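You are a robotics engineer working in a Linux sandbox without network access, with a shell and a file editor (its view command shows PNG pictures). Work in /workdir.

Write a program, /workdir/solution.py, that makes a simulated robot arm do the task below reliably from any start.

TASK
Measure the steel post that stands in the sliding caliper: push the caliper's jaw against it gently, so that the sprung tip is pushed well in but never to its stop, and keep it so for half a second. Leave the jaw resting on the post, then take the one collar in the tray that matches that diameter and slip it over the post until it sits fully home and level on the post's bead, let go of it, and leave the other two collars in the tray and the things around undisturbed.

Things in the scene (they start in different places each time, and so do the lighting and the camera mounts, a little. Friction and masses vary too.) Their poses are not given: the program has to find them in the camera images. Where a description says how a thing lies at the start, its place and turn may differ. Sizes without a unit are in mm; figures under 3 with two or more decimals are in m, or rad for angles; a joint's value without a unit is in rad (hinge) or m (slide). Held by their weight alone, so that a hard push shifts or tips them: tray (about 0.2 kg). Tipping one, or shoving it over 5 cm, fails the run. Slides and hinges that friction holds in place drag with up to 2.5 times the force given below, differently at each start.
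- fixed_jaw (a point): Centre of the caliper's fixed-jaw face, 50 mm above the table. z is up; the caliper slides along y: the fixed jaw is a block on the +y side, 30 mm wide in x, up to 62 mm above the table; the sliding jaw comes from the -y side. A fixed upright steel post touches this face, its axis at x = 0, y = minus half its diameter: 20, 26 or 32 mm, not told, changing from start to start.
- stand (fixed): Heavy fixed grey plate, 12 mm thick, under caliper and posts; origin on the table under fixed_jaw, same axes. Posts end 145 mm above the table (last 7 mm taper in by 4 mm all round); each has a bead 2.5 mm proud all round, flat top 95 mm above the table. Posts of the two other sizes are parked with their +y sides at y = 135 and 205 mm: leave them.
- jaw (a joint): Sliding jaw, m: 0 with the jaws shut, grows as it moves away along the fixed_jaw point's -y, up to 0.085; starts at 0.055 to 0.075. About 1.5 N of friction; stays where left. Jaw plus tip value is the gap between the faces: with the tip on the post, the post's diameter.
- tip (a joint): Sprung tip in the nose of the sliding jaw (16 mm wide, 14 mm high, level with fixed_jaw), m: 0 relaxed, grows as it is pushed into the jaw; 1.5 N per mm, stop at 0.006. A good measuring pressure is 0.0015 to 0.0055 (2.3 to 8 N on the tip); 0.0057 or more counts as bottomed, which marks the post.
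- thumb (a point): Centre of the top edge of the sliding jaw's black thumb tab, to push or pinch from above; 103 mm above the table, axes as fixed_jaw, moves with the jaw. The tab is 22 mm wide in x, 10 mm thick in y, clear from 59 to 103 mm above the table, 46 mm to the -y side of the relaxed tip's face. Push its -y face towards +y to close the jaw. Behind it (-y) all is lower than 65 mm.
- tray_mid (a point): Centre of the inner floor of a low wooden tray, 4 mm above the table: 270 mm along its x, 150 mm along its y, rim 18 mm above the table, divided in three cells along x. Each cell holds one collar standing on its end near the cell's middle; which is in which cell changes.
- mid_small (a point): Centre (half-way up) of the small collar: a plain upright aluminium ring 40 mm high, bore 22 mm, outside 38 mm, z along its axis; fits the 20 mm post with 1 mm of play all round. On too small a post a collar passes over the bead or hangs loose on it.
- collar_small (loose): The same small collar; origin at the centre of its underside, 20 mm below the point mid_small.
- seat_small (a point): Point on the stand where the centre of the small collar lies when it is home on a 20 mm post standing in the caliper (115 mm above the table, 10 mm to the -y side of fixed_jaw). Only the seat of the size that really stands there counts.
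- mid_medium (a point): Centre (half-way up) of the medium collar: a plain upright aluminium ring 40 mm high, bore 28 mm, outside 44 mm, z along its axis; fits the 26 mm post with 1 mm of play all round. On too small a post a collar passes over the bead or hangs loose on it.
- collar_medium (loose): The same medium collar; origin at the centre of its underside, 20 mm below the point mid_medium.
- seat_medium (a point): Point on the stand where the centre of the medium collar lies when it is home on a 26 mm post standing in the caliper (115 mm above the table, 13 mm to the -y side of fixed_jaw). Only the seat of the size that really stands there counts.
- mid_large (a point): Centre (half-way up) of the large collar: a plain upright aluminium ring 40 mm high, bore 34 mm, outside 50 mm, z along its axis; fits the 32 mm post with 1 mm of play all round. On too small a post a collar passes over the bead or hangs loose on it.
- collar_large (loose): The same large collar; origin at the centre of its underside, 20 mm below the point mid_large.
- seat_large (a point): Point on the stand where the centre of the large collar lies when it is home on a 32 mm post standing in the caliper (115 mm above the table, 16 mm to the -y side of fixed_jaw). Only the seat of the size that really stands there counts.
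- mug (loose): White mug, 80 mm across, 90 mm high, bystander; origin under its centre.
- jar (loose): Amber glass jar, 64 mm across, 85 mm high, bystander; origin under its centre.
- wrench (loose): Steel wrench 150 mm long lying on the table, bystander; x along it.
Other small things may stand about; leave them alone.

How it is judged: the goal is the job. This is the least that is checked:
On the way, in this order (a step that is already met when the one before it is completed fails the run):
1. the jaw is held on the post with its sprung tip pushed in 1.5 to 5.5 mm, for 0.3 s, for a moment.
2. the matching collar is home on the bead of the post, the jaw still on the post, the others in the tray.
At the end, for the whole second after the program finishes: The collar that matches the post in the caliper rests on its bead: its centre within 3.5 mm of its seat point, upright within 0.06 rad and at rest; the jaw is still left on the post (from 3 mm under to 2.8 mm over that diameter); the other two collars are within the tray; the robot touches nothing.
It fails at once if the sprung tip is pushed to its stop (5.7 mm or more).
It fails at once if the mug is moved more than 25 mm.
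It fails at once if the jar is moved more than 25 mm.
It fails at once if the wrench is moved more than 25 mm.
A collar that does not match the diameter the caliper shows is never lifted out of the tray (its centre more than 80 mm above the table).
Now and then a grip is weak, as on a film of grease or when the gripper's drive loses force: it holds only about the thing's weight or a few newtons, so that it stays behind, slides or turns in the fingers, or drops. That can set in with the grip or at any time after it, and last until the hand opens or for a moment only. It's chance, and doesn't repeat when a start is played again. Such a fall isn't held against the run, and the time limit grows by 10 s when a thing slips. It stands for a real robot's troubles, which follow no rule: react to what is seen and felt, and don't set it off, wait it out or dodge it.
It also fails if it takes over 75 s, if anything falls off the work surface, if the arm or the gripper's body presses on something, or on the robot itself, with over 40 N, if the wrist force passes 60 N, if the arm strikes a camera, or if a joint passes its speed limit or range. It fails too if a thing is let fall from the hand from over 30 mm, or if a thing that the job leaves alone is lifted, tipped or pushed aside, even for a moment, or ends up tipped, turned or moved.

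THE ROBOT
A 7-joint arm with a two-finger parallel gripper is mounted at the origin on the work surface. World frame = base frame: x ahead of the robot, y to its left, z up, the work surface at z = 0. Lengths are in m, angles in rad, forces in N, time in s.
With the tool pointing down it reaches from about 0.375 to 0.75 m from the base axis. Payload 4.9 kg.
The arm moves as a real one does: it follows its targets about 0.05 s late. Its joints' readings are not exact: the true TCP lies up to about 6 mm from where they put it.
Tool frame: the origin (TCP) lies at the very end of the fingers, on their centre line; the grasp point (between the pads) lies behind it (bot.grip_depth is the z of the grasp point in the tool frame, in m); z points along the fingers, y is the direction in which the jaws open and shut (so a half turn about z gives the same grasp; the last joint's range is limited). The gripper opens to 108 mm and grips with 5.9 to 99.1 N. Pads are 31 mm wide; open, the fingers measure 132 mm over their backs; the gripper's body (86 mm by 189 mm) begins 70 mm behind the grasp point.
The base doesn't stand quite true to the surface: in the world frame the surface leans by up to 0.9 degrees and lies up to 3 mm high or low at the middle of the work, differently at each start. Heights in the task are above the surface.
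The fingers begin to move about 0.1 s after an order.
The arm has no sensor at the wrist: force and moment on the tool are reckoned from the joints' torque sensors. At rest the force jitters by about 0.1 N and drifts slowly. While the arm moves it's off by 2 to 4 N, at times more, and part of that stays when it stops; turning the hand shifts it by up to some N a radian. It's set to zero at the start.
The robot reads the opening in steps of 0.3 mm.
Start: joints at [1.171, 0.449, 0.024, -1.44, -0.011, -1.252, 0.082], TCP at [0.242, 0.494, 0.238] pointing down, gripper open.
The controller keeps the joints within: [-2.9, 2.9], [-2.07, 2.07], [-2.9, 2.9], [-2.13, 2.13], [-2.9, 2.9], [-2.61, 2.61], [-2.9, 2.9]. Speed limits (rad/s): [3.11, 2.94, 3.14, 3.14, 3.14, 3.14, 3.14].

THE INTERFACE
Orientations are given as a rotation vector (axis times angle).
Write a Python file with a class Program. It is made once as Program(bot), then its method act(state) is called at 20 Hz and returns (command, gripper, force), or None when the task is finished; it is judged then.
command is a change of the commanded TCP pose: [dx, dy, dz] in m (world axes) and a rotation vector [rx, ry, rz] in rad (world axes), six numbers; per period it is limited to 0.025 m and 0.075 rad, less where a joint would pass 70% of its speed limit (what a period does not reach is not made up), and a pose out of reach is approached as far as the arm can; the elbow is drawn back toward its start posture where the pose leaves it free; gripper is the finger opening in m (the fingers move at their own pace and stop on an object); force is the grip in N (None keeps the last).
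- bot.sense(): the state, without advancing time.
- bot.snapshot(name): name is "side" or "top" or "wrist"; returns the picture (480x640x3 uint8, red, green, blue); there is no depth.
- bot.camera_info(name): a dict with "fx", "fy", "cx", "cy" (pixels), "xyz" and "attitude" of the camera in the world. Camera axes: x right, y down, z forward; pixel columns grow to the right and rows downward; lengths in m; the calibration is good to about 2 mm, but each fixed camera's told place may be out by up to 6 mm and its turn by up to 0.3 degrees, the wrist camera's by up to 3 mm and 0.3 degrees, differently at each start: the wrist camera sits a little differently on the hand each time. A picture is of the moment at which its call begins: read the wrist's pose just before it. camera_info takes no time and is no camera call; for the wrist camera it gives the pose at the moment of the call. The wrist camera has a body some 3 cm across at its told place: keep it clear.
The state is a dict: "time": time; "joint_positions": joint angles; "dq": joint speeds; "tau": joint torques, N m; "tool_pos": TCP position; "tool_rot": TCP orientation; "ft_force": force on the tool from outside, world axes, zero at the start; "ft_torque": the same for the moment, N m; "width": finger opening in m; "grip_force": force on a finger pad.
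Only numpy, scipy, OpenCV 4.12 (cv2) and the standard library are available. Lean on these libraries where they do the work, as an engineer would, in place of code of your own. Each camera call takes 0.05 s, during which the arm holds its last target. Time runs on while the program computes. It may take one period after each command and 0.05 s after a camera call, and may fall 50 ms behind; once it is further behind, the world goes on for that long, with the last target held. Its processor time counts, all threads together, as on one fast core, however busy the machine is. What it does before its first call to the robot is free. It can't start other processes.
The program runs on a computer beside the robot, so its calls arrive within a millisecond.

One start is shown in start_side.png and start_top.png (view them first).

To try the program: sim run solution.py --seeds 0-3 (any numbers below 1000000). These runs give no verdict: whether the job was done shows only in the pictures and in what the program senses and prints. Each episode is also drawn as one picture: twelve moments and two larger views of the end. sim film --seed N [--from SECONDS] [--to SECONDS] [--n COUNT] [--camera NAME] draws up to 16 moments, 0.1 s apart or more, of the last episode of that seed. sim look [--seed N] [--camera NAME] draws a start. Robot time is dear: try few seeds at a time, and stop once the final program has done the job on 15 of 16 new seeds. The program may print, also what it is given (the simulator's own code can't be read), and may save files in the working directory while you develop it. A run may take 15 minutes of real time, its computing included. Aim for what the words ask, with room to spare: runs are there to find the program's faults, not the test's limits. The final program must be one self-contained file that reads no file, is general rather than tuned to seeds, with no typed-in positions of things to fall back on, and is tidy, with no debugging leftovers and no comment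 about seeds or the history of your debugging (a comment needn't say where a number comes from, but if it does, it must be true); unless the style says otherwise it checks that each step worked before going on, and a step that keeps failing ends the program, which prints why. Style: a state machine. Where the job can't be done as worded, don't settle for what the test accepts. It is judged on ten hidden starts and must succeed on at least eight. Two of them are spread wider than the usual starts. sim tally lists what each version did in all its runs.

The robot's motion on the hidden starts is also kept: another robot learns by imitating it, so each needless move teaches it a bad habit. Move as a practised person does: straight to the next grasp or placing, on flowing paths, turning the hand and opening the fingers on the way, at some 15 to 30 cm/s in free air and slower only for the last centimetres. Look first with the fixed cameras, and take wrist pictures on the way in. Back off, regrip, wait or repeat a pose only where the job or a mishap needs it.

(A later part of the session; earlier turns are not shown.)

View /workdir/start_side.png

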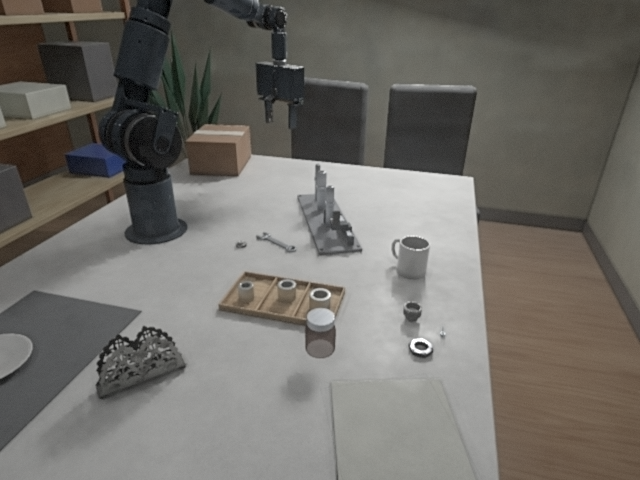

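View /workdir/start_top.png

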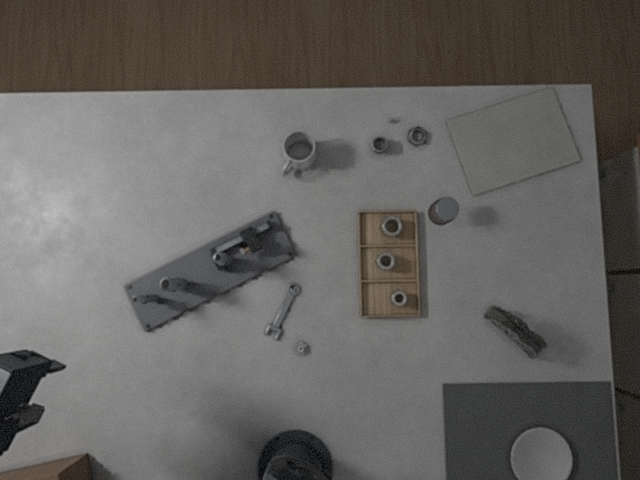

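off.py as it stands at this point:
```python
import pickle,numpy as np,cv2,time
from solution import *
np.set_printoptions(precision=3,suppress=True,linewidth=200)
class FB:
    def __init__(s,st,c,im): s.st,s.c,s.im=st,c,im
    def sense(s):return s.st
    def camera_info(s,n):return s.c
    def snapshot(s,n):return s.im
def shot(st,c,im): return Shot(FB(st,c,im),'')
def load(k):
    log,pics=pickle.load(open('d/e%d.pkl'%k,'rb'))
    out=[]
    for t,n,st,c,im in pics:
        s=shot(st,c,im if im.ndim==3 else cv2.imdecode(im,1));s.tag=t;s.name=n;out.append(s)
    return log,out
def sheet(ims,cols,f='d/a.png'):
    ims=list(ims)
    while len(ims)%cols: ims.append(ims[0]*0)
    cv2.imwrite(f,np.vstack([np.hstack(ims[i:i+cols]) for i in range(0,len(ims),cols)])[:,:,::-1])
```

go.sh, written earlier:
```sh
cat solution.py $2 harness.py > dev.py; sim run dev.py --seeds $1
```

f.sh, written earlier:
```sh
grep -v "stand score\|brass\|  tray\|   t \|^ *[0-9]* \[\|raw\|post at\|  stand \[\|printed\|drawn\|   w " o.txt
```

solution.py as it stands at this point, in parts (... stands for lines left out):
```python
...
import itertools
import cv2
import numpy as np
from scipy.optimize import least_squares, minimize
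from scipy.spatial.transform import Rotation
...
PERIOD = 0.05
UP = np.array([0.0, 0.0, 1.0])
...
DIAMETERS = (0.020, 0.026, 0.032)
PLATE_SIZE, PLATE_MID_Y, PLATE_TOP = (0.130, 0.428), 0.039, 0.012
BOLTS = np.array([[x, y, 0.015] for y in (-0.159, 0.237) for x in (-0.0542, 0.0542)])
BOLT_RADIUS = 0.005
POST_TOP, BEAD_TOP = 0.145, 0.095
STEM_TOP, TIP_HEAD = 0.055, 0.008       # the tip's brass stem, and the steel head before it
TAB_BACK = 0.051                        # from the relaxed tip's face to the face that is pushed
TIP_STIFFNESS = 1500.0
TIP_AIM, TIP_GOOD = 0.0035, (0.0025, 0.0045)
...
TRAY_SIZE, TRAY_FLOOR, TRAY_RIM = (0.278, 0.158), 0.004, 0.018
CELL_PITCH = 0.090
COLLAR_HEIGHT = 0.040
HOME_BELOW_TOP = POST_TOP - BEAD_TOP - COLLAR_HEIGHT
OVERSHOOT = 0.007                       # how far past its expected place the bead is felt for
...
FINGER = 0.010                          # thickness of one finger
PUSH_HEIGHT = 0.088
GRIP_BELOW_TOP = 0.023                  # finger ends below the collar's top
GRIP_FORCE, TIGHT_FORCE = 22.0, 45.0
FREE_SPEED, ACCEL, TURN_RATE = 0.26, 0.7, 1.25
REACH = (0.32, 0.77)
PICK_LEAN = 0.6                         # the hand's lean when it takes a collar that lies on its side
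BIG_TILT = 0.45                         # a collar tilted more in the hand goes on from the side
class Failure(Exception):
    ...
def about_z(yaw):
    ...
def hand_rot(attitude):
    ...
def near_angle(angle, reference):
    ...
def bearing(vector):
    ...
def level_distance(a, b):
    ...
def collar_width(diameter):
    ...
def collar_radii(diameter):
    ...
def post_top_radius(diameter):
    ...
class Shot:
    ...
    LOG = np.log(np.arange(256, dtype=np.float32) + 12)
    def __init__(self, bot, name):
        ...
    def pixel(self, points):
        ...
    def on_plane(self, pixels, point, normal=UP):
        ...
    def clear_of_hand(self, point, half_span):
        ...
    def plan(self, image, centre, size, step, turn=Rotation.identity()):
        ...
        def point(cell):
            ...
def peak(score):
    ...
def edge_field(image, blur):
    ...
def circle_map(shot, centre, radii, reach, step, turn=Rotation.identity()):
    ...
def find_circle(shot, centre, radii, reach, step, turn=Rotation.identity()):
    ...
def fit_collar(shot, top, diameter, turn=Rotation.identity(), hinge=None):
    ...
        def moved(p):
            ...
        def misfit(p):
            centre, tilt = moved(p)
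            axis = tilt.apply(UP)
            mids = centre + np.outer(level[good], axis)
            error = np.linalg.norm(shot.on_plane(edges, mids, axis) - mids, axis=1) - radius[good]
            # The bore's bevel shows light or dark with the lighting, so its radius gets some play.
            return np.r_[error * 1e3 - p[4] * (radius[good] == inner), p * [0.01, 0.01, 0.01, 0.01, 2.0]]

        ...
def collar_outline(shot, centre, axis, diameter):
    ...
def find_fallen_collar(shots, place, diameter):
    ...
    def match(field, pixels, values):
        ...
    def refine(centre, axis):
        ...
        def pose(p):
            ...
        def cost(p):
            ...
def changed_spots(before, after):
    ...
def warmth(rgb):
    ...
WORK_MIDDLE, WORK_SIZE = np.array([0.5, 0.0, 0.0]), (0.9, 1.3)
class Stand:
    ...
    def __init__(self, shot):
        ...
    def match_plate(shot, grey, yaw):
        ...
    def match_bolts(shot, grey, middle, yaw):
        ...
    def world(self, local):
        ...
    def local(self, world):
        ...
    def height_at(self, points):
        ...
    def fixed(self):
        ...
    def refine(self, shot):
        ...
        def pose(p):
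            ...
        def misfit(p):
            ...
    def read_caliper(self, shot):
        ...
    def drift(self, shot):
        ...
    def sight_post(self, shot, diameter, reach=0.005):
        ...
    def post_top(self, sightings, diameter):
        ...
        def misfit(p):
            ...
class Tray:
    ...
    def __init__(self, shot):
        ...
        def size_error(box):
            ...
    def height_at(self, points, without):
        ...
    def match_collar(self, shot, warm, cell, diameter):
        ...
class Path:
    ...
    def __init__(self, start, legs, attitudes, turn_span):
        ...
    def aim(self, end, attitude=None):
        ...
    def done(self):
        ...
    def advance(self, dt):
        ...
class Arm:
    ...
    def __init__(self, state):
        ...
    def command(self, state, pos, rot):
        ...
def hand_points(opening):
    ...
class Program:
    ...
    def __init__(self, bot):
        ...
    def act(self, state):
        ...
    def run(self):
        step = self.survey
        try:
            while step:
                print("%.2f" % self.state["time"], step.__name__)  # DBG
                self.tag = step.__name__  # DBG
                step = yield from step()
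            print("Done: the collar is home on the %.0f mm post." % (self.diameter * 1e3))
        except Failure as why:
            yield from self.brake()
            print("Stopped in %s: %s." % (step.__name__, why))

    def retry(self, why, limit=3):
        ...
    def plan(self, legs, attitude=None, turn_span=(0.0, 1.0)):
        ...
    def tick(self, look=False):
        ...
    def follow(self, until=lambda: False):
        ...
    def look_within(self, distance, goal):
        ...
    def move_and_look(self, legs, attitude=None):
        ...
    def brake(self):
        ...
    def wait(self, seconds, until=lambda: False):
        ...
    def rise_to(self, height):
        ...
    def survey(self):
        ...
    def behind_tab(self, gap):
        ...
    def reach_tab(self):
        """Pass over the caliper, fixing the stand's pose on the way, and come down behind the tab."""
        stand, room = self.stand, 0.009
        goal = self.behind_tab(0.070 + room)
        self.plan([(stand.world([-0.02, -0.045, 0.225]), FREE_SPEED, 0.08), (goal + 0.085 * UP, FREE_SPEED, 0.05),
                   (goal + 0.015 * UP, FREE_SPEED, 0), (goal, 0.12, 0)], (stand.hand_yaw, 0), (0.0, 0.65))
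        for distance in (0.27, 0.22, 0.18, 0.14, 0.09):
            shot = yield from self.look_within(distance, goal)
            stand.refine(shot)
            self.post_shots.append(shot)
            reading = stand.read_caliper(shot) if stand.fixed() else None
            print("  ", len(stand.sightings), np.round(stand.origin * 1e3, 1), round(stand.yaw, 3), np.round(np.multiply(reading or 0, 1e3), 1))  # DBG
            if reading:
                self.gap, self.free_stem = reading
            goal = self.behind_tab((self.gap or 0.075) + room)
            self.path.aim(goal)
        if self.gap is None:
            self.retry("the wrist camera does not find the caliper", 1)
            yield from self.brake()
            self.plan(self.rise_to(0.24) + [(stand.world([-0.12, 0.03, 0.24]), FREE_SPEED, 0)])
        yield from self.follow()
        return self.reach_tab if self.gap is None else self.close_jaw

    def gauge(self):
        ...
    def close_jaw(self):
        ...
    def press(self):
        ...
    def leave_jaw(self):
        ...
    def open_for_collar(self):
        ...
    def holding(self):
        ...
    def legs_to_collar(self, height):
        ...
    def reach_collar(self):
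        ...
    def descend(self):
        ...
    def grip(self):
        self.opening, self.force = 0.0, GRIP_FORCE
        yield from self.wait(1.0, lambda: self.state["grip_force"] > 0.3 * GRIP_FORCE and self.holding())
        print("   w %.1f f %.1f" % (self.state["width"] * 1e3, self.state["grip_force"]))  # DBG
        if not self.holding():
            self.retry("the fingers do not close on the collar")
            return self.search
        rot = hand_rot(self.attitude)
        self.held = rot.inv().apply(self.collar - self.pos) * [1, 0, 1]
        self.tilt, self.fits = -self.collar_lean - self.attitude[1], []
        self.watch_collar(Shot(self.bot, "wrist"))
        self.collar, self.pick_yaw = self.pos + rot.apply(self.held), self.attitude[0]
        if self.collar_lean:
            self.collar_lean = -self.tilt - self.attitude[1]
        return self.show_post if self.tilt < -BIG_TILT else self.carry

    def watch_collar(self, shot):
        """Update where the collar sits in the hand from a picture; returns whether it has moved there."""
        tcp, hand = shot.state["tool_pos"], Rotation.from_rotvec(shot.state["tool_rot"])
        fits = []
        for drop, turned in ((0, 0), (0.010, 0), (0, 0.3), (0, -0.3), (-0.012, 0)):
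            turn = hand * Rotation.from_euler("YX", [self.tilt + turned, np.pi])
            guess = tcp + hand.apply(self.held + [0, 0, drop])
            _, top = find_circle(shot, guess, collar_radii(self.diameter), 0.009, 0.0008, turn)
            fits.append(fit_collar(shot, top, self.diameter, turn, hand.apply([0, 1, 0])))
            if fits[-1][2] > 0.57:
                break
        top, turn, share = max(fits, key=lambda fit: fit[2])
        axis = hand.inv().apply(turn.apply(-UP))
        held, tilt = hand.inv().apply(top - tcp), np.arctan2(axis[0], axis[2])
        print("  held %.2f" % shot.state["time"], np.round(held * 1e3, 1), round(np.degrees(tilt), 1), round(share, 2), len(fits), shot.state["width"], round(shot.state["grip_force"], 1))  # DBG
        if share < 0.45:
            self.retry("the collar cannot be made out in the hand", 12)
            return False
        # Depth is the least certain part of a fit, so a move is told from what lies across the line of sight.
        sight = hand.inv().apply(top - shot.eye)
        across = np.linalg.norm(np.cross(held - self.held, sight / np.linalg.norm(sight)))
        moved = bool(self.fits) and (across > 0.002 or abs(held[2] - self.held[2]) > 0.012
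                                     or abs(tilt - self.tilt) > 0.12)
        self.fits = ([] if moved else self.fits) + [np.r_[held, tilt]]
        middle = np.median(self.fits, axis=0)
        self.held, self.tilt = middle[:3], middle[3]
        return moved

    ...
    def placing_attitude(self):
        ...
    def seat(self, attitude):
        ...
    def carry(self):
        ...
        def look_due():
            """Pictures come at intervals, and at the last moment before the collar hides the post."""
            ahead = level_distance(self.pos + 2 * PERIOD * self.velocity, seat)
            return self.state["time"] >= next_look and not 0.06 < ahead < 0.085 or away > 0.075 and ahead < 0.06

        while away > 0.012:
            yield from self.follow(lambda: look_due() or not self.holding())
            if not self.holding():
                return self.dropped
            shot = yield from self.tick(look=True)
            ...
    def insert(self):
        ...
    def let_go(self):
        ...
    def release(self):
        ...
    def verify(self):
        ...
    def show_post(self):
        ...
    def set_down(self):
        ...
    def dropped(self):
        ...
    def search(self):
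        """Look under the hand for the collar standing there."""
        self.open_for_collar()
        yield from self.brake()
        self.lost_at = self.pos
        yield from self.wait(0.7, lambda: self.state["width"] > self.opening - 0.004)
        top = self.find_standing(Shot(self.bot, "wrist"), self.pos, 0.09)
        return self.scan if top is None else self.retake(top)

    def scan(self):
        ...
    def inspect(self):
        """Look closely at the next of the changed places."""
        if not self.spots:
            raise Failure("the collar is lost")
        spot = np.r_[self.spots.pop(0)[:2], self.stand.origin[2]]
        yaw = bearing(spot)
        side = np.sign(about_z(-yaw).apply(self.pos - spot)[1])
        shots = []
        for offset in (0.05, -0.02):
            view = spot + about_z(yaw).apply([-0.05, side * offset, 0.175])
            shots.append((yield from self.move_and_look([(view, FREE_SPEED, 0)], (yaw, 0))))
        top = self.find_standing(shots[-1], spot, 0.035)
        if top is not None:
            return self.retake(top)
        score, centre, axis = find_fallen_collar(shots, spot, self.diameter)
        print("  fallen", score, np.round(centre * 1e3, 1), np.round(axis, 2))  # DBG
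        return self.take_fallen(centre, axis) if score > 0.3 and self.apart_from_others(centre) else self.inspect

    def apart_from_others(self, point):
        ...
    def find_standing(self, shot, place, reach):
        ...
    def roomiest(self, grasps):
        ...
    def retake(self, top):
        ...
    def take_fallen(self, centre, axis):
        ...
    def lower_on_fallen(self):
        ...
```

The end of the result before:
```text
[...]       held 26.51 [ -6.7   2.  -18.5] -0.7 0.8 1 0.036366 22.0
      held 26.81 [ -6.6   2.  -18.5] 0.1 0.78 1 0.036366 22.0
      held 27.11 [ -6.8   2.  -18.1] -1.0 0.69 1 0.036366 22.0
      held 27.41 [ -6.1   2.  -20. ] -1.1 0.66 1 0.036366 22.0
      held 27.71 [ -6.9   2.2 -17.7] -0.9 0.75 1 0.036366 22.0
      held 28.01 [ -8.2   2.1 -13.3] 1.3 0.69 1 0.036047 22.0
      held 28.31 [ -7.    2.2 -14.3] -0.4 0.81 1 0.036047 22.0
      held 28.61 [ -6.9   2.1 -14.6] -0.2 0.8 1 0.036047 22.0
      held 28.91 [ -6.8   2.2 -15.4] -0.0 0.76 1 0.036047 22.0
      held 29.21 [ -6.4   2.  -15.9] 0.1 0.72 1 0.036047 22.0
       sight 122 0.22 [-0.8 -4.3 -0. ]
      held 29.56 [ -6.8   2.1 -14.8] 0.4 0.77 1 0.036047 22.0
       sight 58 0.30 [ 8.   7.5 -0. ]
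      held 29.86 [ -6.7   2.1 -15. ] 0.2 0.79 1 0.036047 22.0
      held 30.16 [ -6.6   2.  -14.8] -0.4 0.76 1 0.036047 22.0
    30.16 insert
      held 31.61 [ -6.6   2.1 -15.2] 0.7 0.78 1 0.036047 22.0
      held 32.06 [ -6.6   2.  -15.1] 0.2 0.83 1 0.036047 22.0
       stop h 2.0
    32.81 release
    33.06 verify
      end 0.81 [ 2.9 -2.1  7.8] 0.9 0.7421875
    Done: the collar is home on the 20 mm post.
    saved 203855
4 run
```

```bash
cd /workdir; python3 - <<'E'
s=open('solution.py').read()
def rep(a,b):
    global s
    assert a in s,a
    s=s.replace(a,b)
rep("p * [0.01, 0.01, 0.01, 0.01, 2.0]]","p * [0.01, 0.01, 0.01, 1.5, 3.0]]")
rep('''        yield from self.brake()
        yield from self.let_go()
        return self.search''','''        if not self.holding():
            return self.dropped
        yield from self.let_go()
        return self.search''')
rep('''self.pos, 0.09)''','''self.pos, 0.12)''')
rep('''        top = self.find_standing(shots[-1], spot, 0.035)
        if top is not None:
            return self.retake(top)
''','''        for shot in shots:
            if (top := self.find_standing(shot, spot, 0.07)) is not None:
                return self.retake(top)
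''')
rep("if share < 0.45:\n            self.retry(\"the collar cannot","if share < 0.5:\n            self.retry(\"the collar cannot")
open('solution.py','w').write(s)
E
cat > t3.py <<'E'
from off import *
import io,contextlib
src=open('solution.py').read()
DS={2:.02,3:.032,4:.032,6:.02,7:.026,12:.02,13:.02,203946:.02}
L={k:load(k) for k in DS}
for w in ('0.01','1.5','3.0'):
  G={};exec(src.replace("0.01, 1.5, 3.0]","0.01, %s, 3.0]"%w),G);print(w)
  for k,D in DS.items():
    P=G['Program'](None);P.diameter=D;P.held=np.array([0,0,-.023]);F=[]
    for s in [s for s in L[k][1] if s.tag in('grip','carry')][-11:]:
      if s.state['grip_force']<15: continue
      with contextlib.redirect_stdout(io.StringIO()): m=P.watch_collar(s)
      F.append(np.r_[P.fits[-1],m])
    F=np.array(F);print('  ',k,'z sd %.1f tilt mean %.1f sd %.1f max %.1f moved %d'%(F[:,2].std()*1e3,np.degrees(F[:,3].mean()),np.degrees(F[:,3].std()),np.degrees(abs(F[:,3]).max()),F[:,4].sum()))
E
python3 t3.py
cat > hook_tumble.py <<'E'

_H={}
def HOOK(p,st,out):
    if p.tag=='carry' and 't0' not in _H:
        _H['t0']=st['time']+0.55+np.random.default_rng(int(abs(p.stand.origin[0])*100)).uniform(0,.9)
    if 't0' in _H and _H['t0']<st['time'] and 'end' not in _H:
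        if 'p' not in _H: _H['p']=st['time']; print('DROP at',st['tool_pos'])
        if st['time']>_H['p']+.45: _H['end']=1
        return out[0],collar_width(p.diameter)+.0015,out[2]
    return out
E
sh go.sh 10-11 hook_tumble.py > o.txt; sh f.sh
```

```text
0.01
   2 z sd 0.7 tilt mean -1.5 sd 0.5 max 2.0 moved 0
   3 z sd 0.5 tilt mean 0.6 sd 0.3 max 0.9 moved 0
   4 z sd 0.5 tilt mean 0.8 sd 0.5 max 1.4 moved 0
   6 z sd 1.4 tilt mean -0.8 sd 0.8 max 2.1 moved 0
   7 z sd 1.2 tilt mean 0.4 sd 0.9 max 2.7 moved 0
   12 z sd 0.8 tilt mean -1.0 sd 0.3 max 1.4 moved 0
   13 z sd 1.4 tilt mean -0.6 sd 0.5 max 1.5 moved 0
   203946 z sd 1.4 tilt mean -0.2 sd 1.5 max 3.7 moved 0
1.5
   2 z sd 0.6 tilt mean -1.5 sd 0.4 max 2.0 moved 0
   3 z sd 0.5 tilt mean 0.5 sd 0.3 max 0.8 moved 0
   4 z sd 0.6 tilt mean 0.8 sd 0.5 max 1.3 moved 0
   6 z sd 1.2 tilt mean -0.8 sd 0.5 max 1.6 moved 0
   7 z sd 1.2 tilt mean 0.4 sd 0.7 max 2.4 moved 0
   12 z sd 0.8 tilt mean -0.9 sd 0.2 max 1.4 moved 0
   13 z sd 1.4 tilt mean -0.7 sd 0.5 max 1.4 moved 0
   203946 z sd 1.1 tilt mean -0.2 sd 1.3 max 3.2 moved 0
3.0
   2 z sd 0.6 tilt mean -1.5 sd 0.3 max 1.8 moved 0
   3 z sd 0.4 tilt mean 0.4 sd 0.2 max 0.6 moved 0
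   4 z sd 0.6 tilt mean 0.8 sd 0.3 max 1.1 moved 0
   6 z sd 1.0 tilt mean -0.8 sd 0.3 max 1.1 moved 0
   7 z sd 1.0 tilt mean 0.3 sd 0.6 max 2.0 moved 0
   12 z sd 0.9 tilt mean -0.8 sd 0.2 max 1.1 moved 0
   13 z sd 1.3 tilt mean -0.7 sd 0.4 max 1.1 moved 0
   203946 z sd 1.6 tilt mean 0.2 sd 0.9 max 1.3 moved 0
seed 10: ran (19.12 s, 0.12 s of it while the program computed)
  peaks (forces smoothed over 0.04 s; joint_speed as a share of its limit): {'wrist_N': 11.28, 'joint_speed': 0.25}
    0.00 survey
    0.00 reach_tab
    3.42 close_jaw
    4.88 press
    The caliper shows 31.4 mm with the tip 3.5 mm in.
    5.78 leave_jaw
    6.58 reach_collar
      collar [ 590.5 -186.5   43.3] [-2.5 -3.3 -0.7] 0.765625
      collar [ 590.5 -186.2   43.6] [-0.1  0.3  0.2] 0.8203125
    7.67 descend
    8.32 grip
      held 8.68 [  1.   -1.7 -24.5] -0.6 0.69 1 0.048807 22.0
    8.68 carry
      held 8.82 [  1.   -1.7 -24.6] -0.7 0.69 1 0.048807 22.0
      held 9.12 [  1.2  -1.5 -24.6] -0.6 0.78 1 0.048807 22.0
      held 9.43 [  1.4  -1.5 -25.4] -0.8 0.81 1 0.048807 22.0
    DROP at [ 0.59722641 -0.15966161  0.18178029]
      held 9.72 [  1.4  -1.5 -25.3] -0.9 0.82 1 0.048807 22.0
      held 10.03 [  4.   -0.5 -41.3] -1.3 0.37 5 0.051359 0.0
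    Trying again: the collar cannot be made out in the hand.
      held 10.32 [ -3.1   7.2 -24.9] -20.0 0.46 5 0.048488 0.0
    Trying again: the collar cannot be made out in the hand.
       sight 92 0.55 [-0.9 -1.3  0. ]
    10.47 dropped
    Trying again: the collar has slipped out of the fingers.
    11.12 search
      standing? 0.75 [601. -59.  33.] 0.640625
    11.12 reach_collar
      collar [603.7 -56.9  45.3] [ 3.2  2.6 11.9] 0.703125
      collar [603.1 -56.8  43.6] [-0.5  0.1 -1.8] 0.6640625
    12.12 descend
    12.82 grip
      held 13.12 [  1.1  -1.9 -23.9] 0.6 0.68 1 0.050083 22.4
    13.12 carry
      held 13.28 [  0.6  -1.9 -22.9] -0.5 0.67 1 0.049764 22.0
      held 13.57 [  0.3  -1.5 -21.8] -0.9 0.86 1 0.049764 22.0
      held 13.88 [  0.3  -1.6 -21.6] -0.9 0.84 1 0.049764 22.0
      held 14.18 [  0.6  -1.6 -22.2] -0.9 0.8 1 0.049764 22.0
       sight 119 0.45 [-0.1  0.7  0. ]
      held 14.43 [  0.6  -1.6 -22.3] -0.8 0.8 1 0.049764 22.0
       sight 54 0.71 [ 0.7  0.1 -0. ]
      held 14.72 [  0.4  -1.6 -22. ] -0.6 0.82 1 0.049764 22.0
    14.72 insert
      held 15.88 [  0.3  -1.6 -22. ] -0.1 0.78 1 0.049764 22.0
      held 16.18 [  0.3  -1.6 -21.5] -0.4 0.81 1 0.049764 22.0
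       h 0.8 [-0.2  1.6 14.1] [-0. -0.] 0.049764 22.0
       stop h 0.8
    16.82 release
    17.07 verify
      end 0.79 [ 0.7 -0.3  1.4] 0.3 0.6953125
    Done: the collar is home on the 32 mm post.
    saved 204962
seed 11: ran (32.93 s, 0.78 s of it while the program computed)
  peaks (forces smoothed over 0.04 s; joint_speed as a share of its limit): {'wrist_N': 12.15, 'joint_speed': 0.54}
    0.00 survey
    0.00 reach_tab
    2.67 close_jaw
    4.62 press
    The caliper shows 30.8 mm with the tip 3.8 mm in.
    5.53 leave_jaw
    6.33 reach_collar
      collar [ 571.5 -219.7   41.1] [ 3.2 -9.8 -2.9] 0.5390625
      collar [ 572.7 -218.2   42.5] [1.1 1.5 1.4] 0.65625
    8.12 descend
    8.78 grip
      held 9.12 [ -0.3   1.  -23.7] -0.0 0.7 1 0.049126 22.0
    9.12 carry
      held 9.28 [ -0.4   1.1 -23.5] -0.0 0.69 1 0.049126 22.0
      held 9.57 [  0.6   1.5 -24.4] -1.1 0.73 1 0.049126 22.0
      held 9.88 [ -1.2   1.7 -22.2] 0.8 0.61 1 0.049126 22.0
    DROP at [ 0.57299718 -0.20342539  0.16261767]
      held 10.18 [ 2.8  0.2 -7.7] -0.2 0.45 5 0.05104 0.0
    Trying again: the collar cannot be made out in the hand.
    Trying again: the grip is weak.
    10.18 set_down
    10.68 dropped
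    Trying again: the collar has slipped out of the fingers.
    11.28 search
      standing? 0.56 [ 649. -259.   43.] 0.34375
      standing? 0.31 [579. -96.  39.] 0.375
      standing? 0.29 [598. -50.  36.] 0.328125
    11.28 scan
    Trying again: the collar is out of sight.
      spots [[572.0, -69.0], [557.0, -252.0], [554.0, 234.0], [245.0, 600.0], [569.0, -205.0], [213.0, 638.0], [536.0, 156.0], [579.0, -21.0], [574.0, 191.0], [122.0, 648.0], [518.0, 202.0], [503.0, 96.0], [617.0, -51.0], [167.0, 648.0], [511.0, 253.0], [528.0, -50.0]]
    14.68 inspect
      standing? 0.31 [587. -38.  32.] 0.28125
      standing? 0.3 [577. -84.  26.] 0.3515625
      standing? 0.21 [601. -49.  46.] 0.3359375
      standing? 0.33 [578. -85.  47.] 0.3515625
      standing? 0.29 [595. -47.  40.] 0.3359375
      standing? 0.17 [583. -34.  49.] 0.3671875
      fallen 0.45027085681035595 [594.8 -41.6  20.8] [0.56 0.83 0.01]
       grasp [ 0.97 -0.6 ] 0 1 0.71
       grasp [-2.17 -0.6 ] 0 3 0.53
    18.18 lower_on_fallen
    20.38 descend
    22.43 grip
      held 22.73 [ 15.7   1.6 -21.6] -54.6 0.84 1 0.050402 22.1
    22.73 show_post
      held 26.23 [ 14.7   2.  -19.1] -55.5 0.76 1 0.050402 22.0
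      held 26.88 [ 15.1   2.  -19.8] -55.9 0.78 1 0.050402 22.0
      sightings [0.15663626790046692, 0.22265729308128357] [ 1.2 -2.3  0.6]
    26.88 carry
      held 27.08 [ 15.    2.  -19.4] -55.7 0.73 1 0.050402 22.0
       sight 50 0.22 [ 9.9 -7.2  0. ]
      held 27.38 [ 14.9   2.  -19. ] -56.0 0.81 1 0.050402 22.0
    27.38 insert
       h 38.0 [-0.7  5.7  6.4] [-0.  0.] 0.050402 22.0
       h 35.1 [-0.9  7.7  3.4] [-0.   0.2] 0.050402 22.0
       h 31.6 [-1.1  8.1  3. ] [-0.1  0.5] 0.050402 22.0
      held 28.58 [ 15.3   1.8 -20.1] -56.1 0.84 1 0.050402 22.0
      held 28.83 [ 15.2   1.8 -19.7] -56.0 0.79 1 0.050402 22.0
       h -4.9 [-0.9 -1.7 13. ] [-0.2  1.9] 0.050402 22.0
       stop h -4.9
    29.98 release
    30.23 verify
      end 0.58 [ 0.8  5.2 -6.7] 0.6 0.8515625
    Done: the collar is home on the 32 mm post.
    saved 205388
2 run
```

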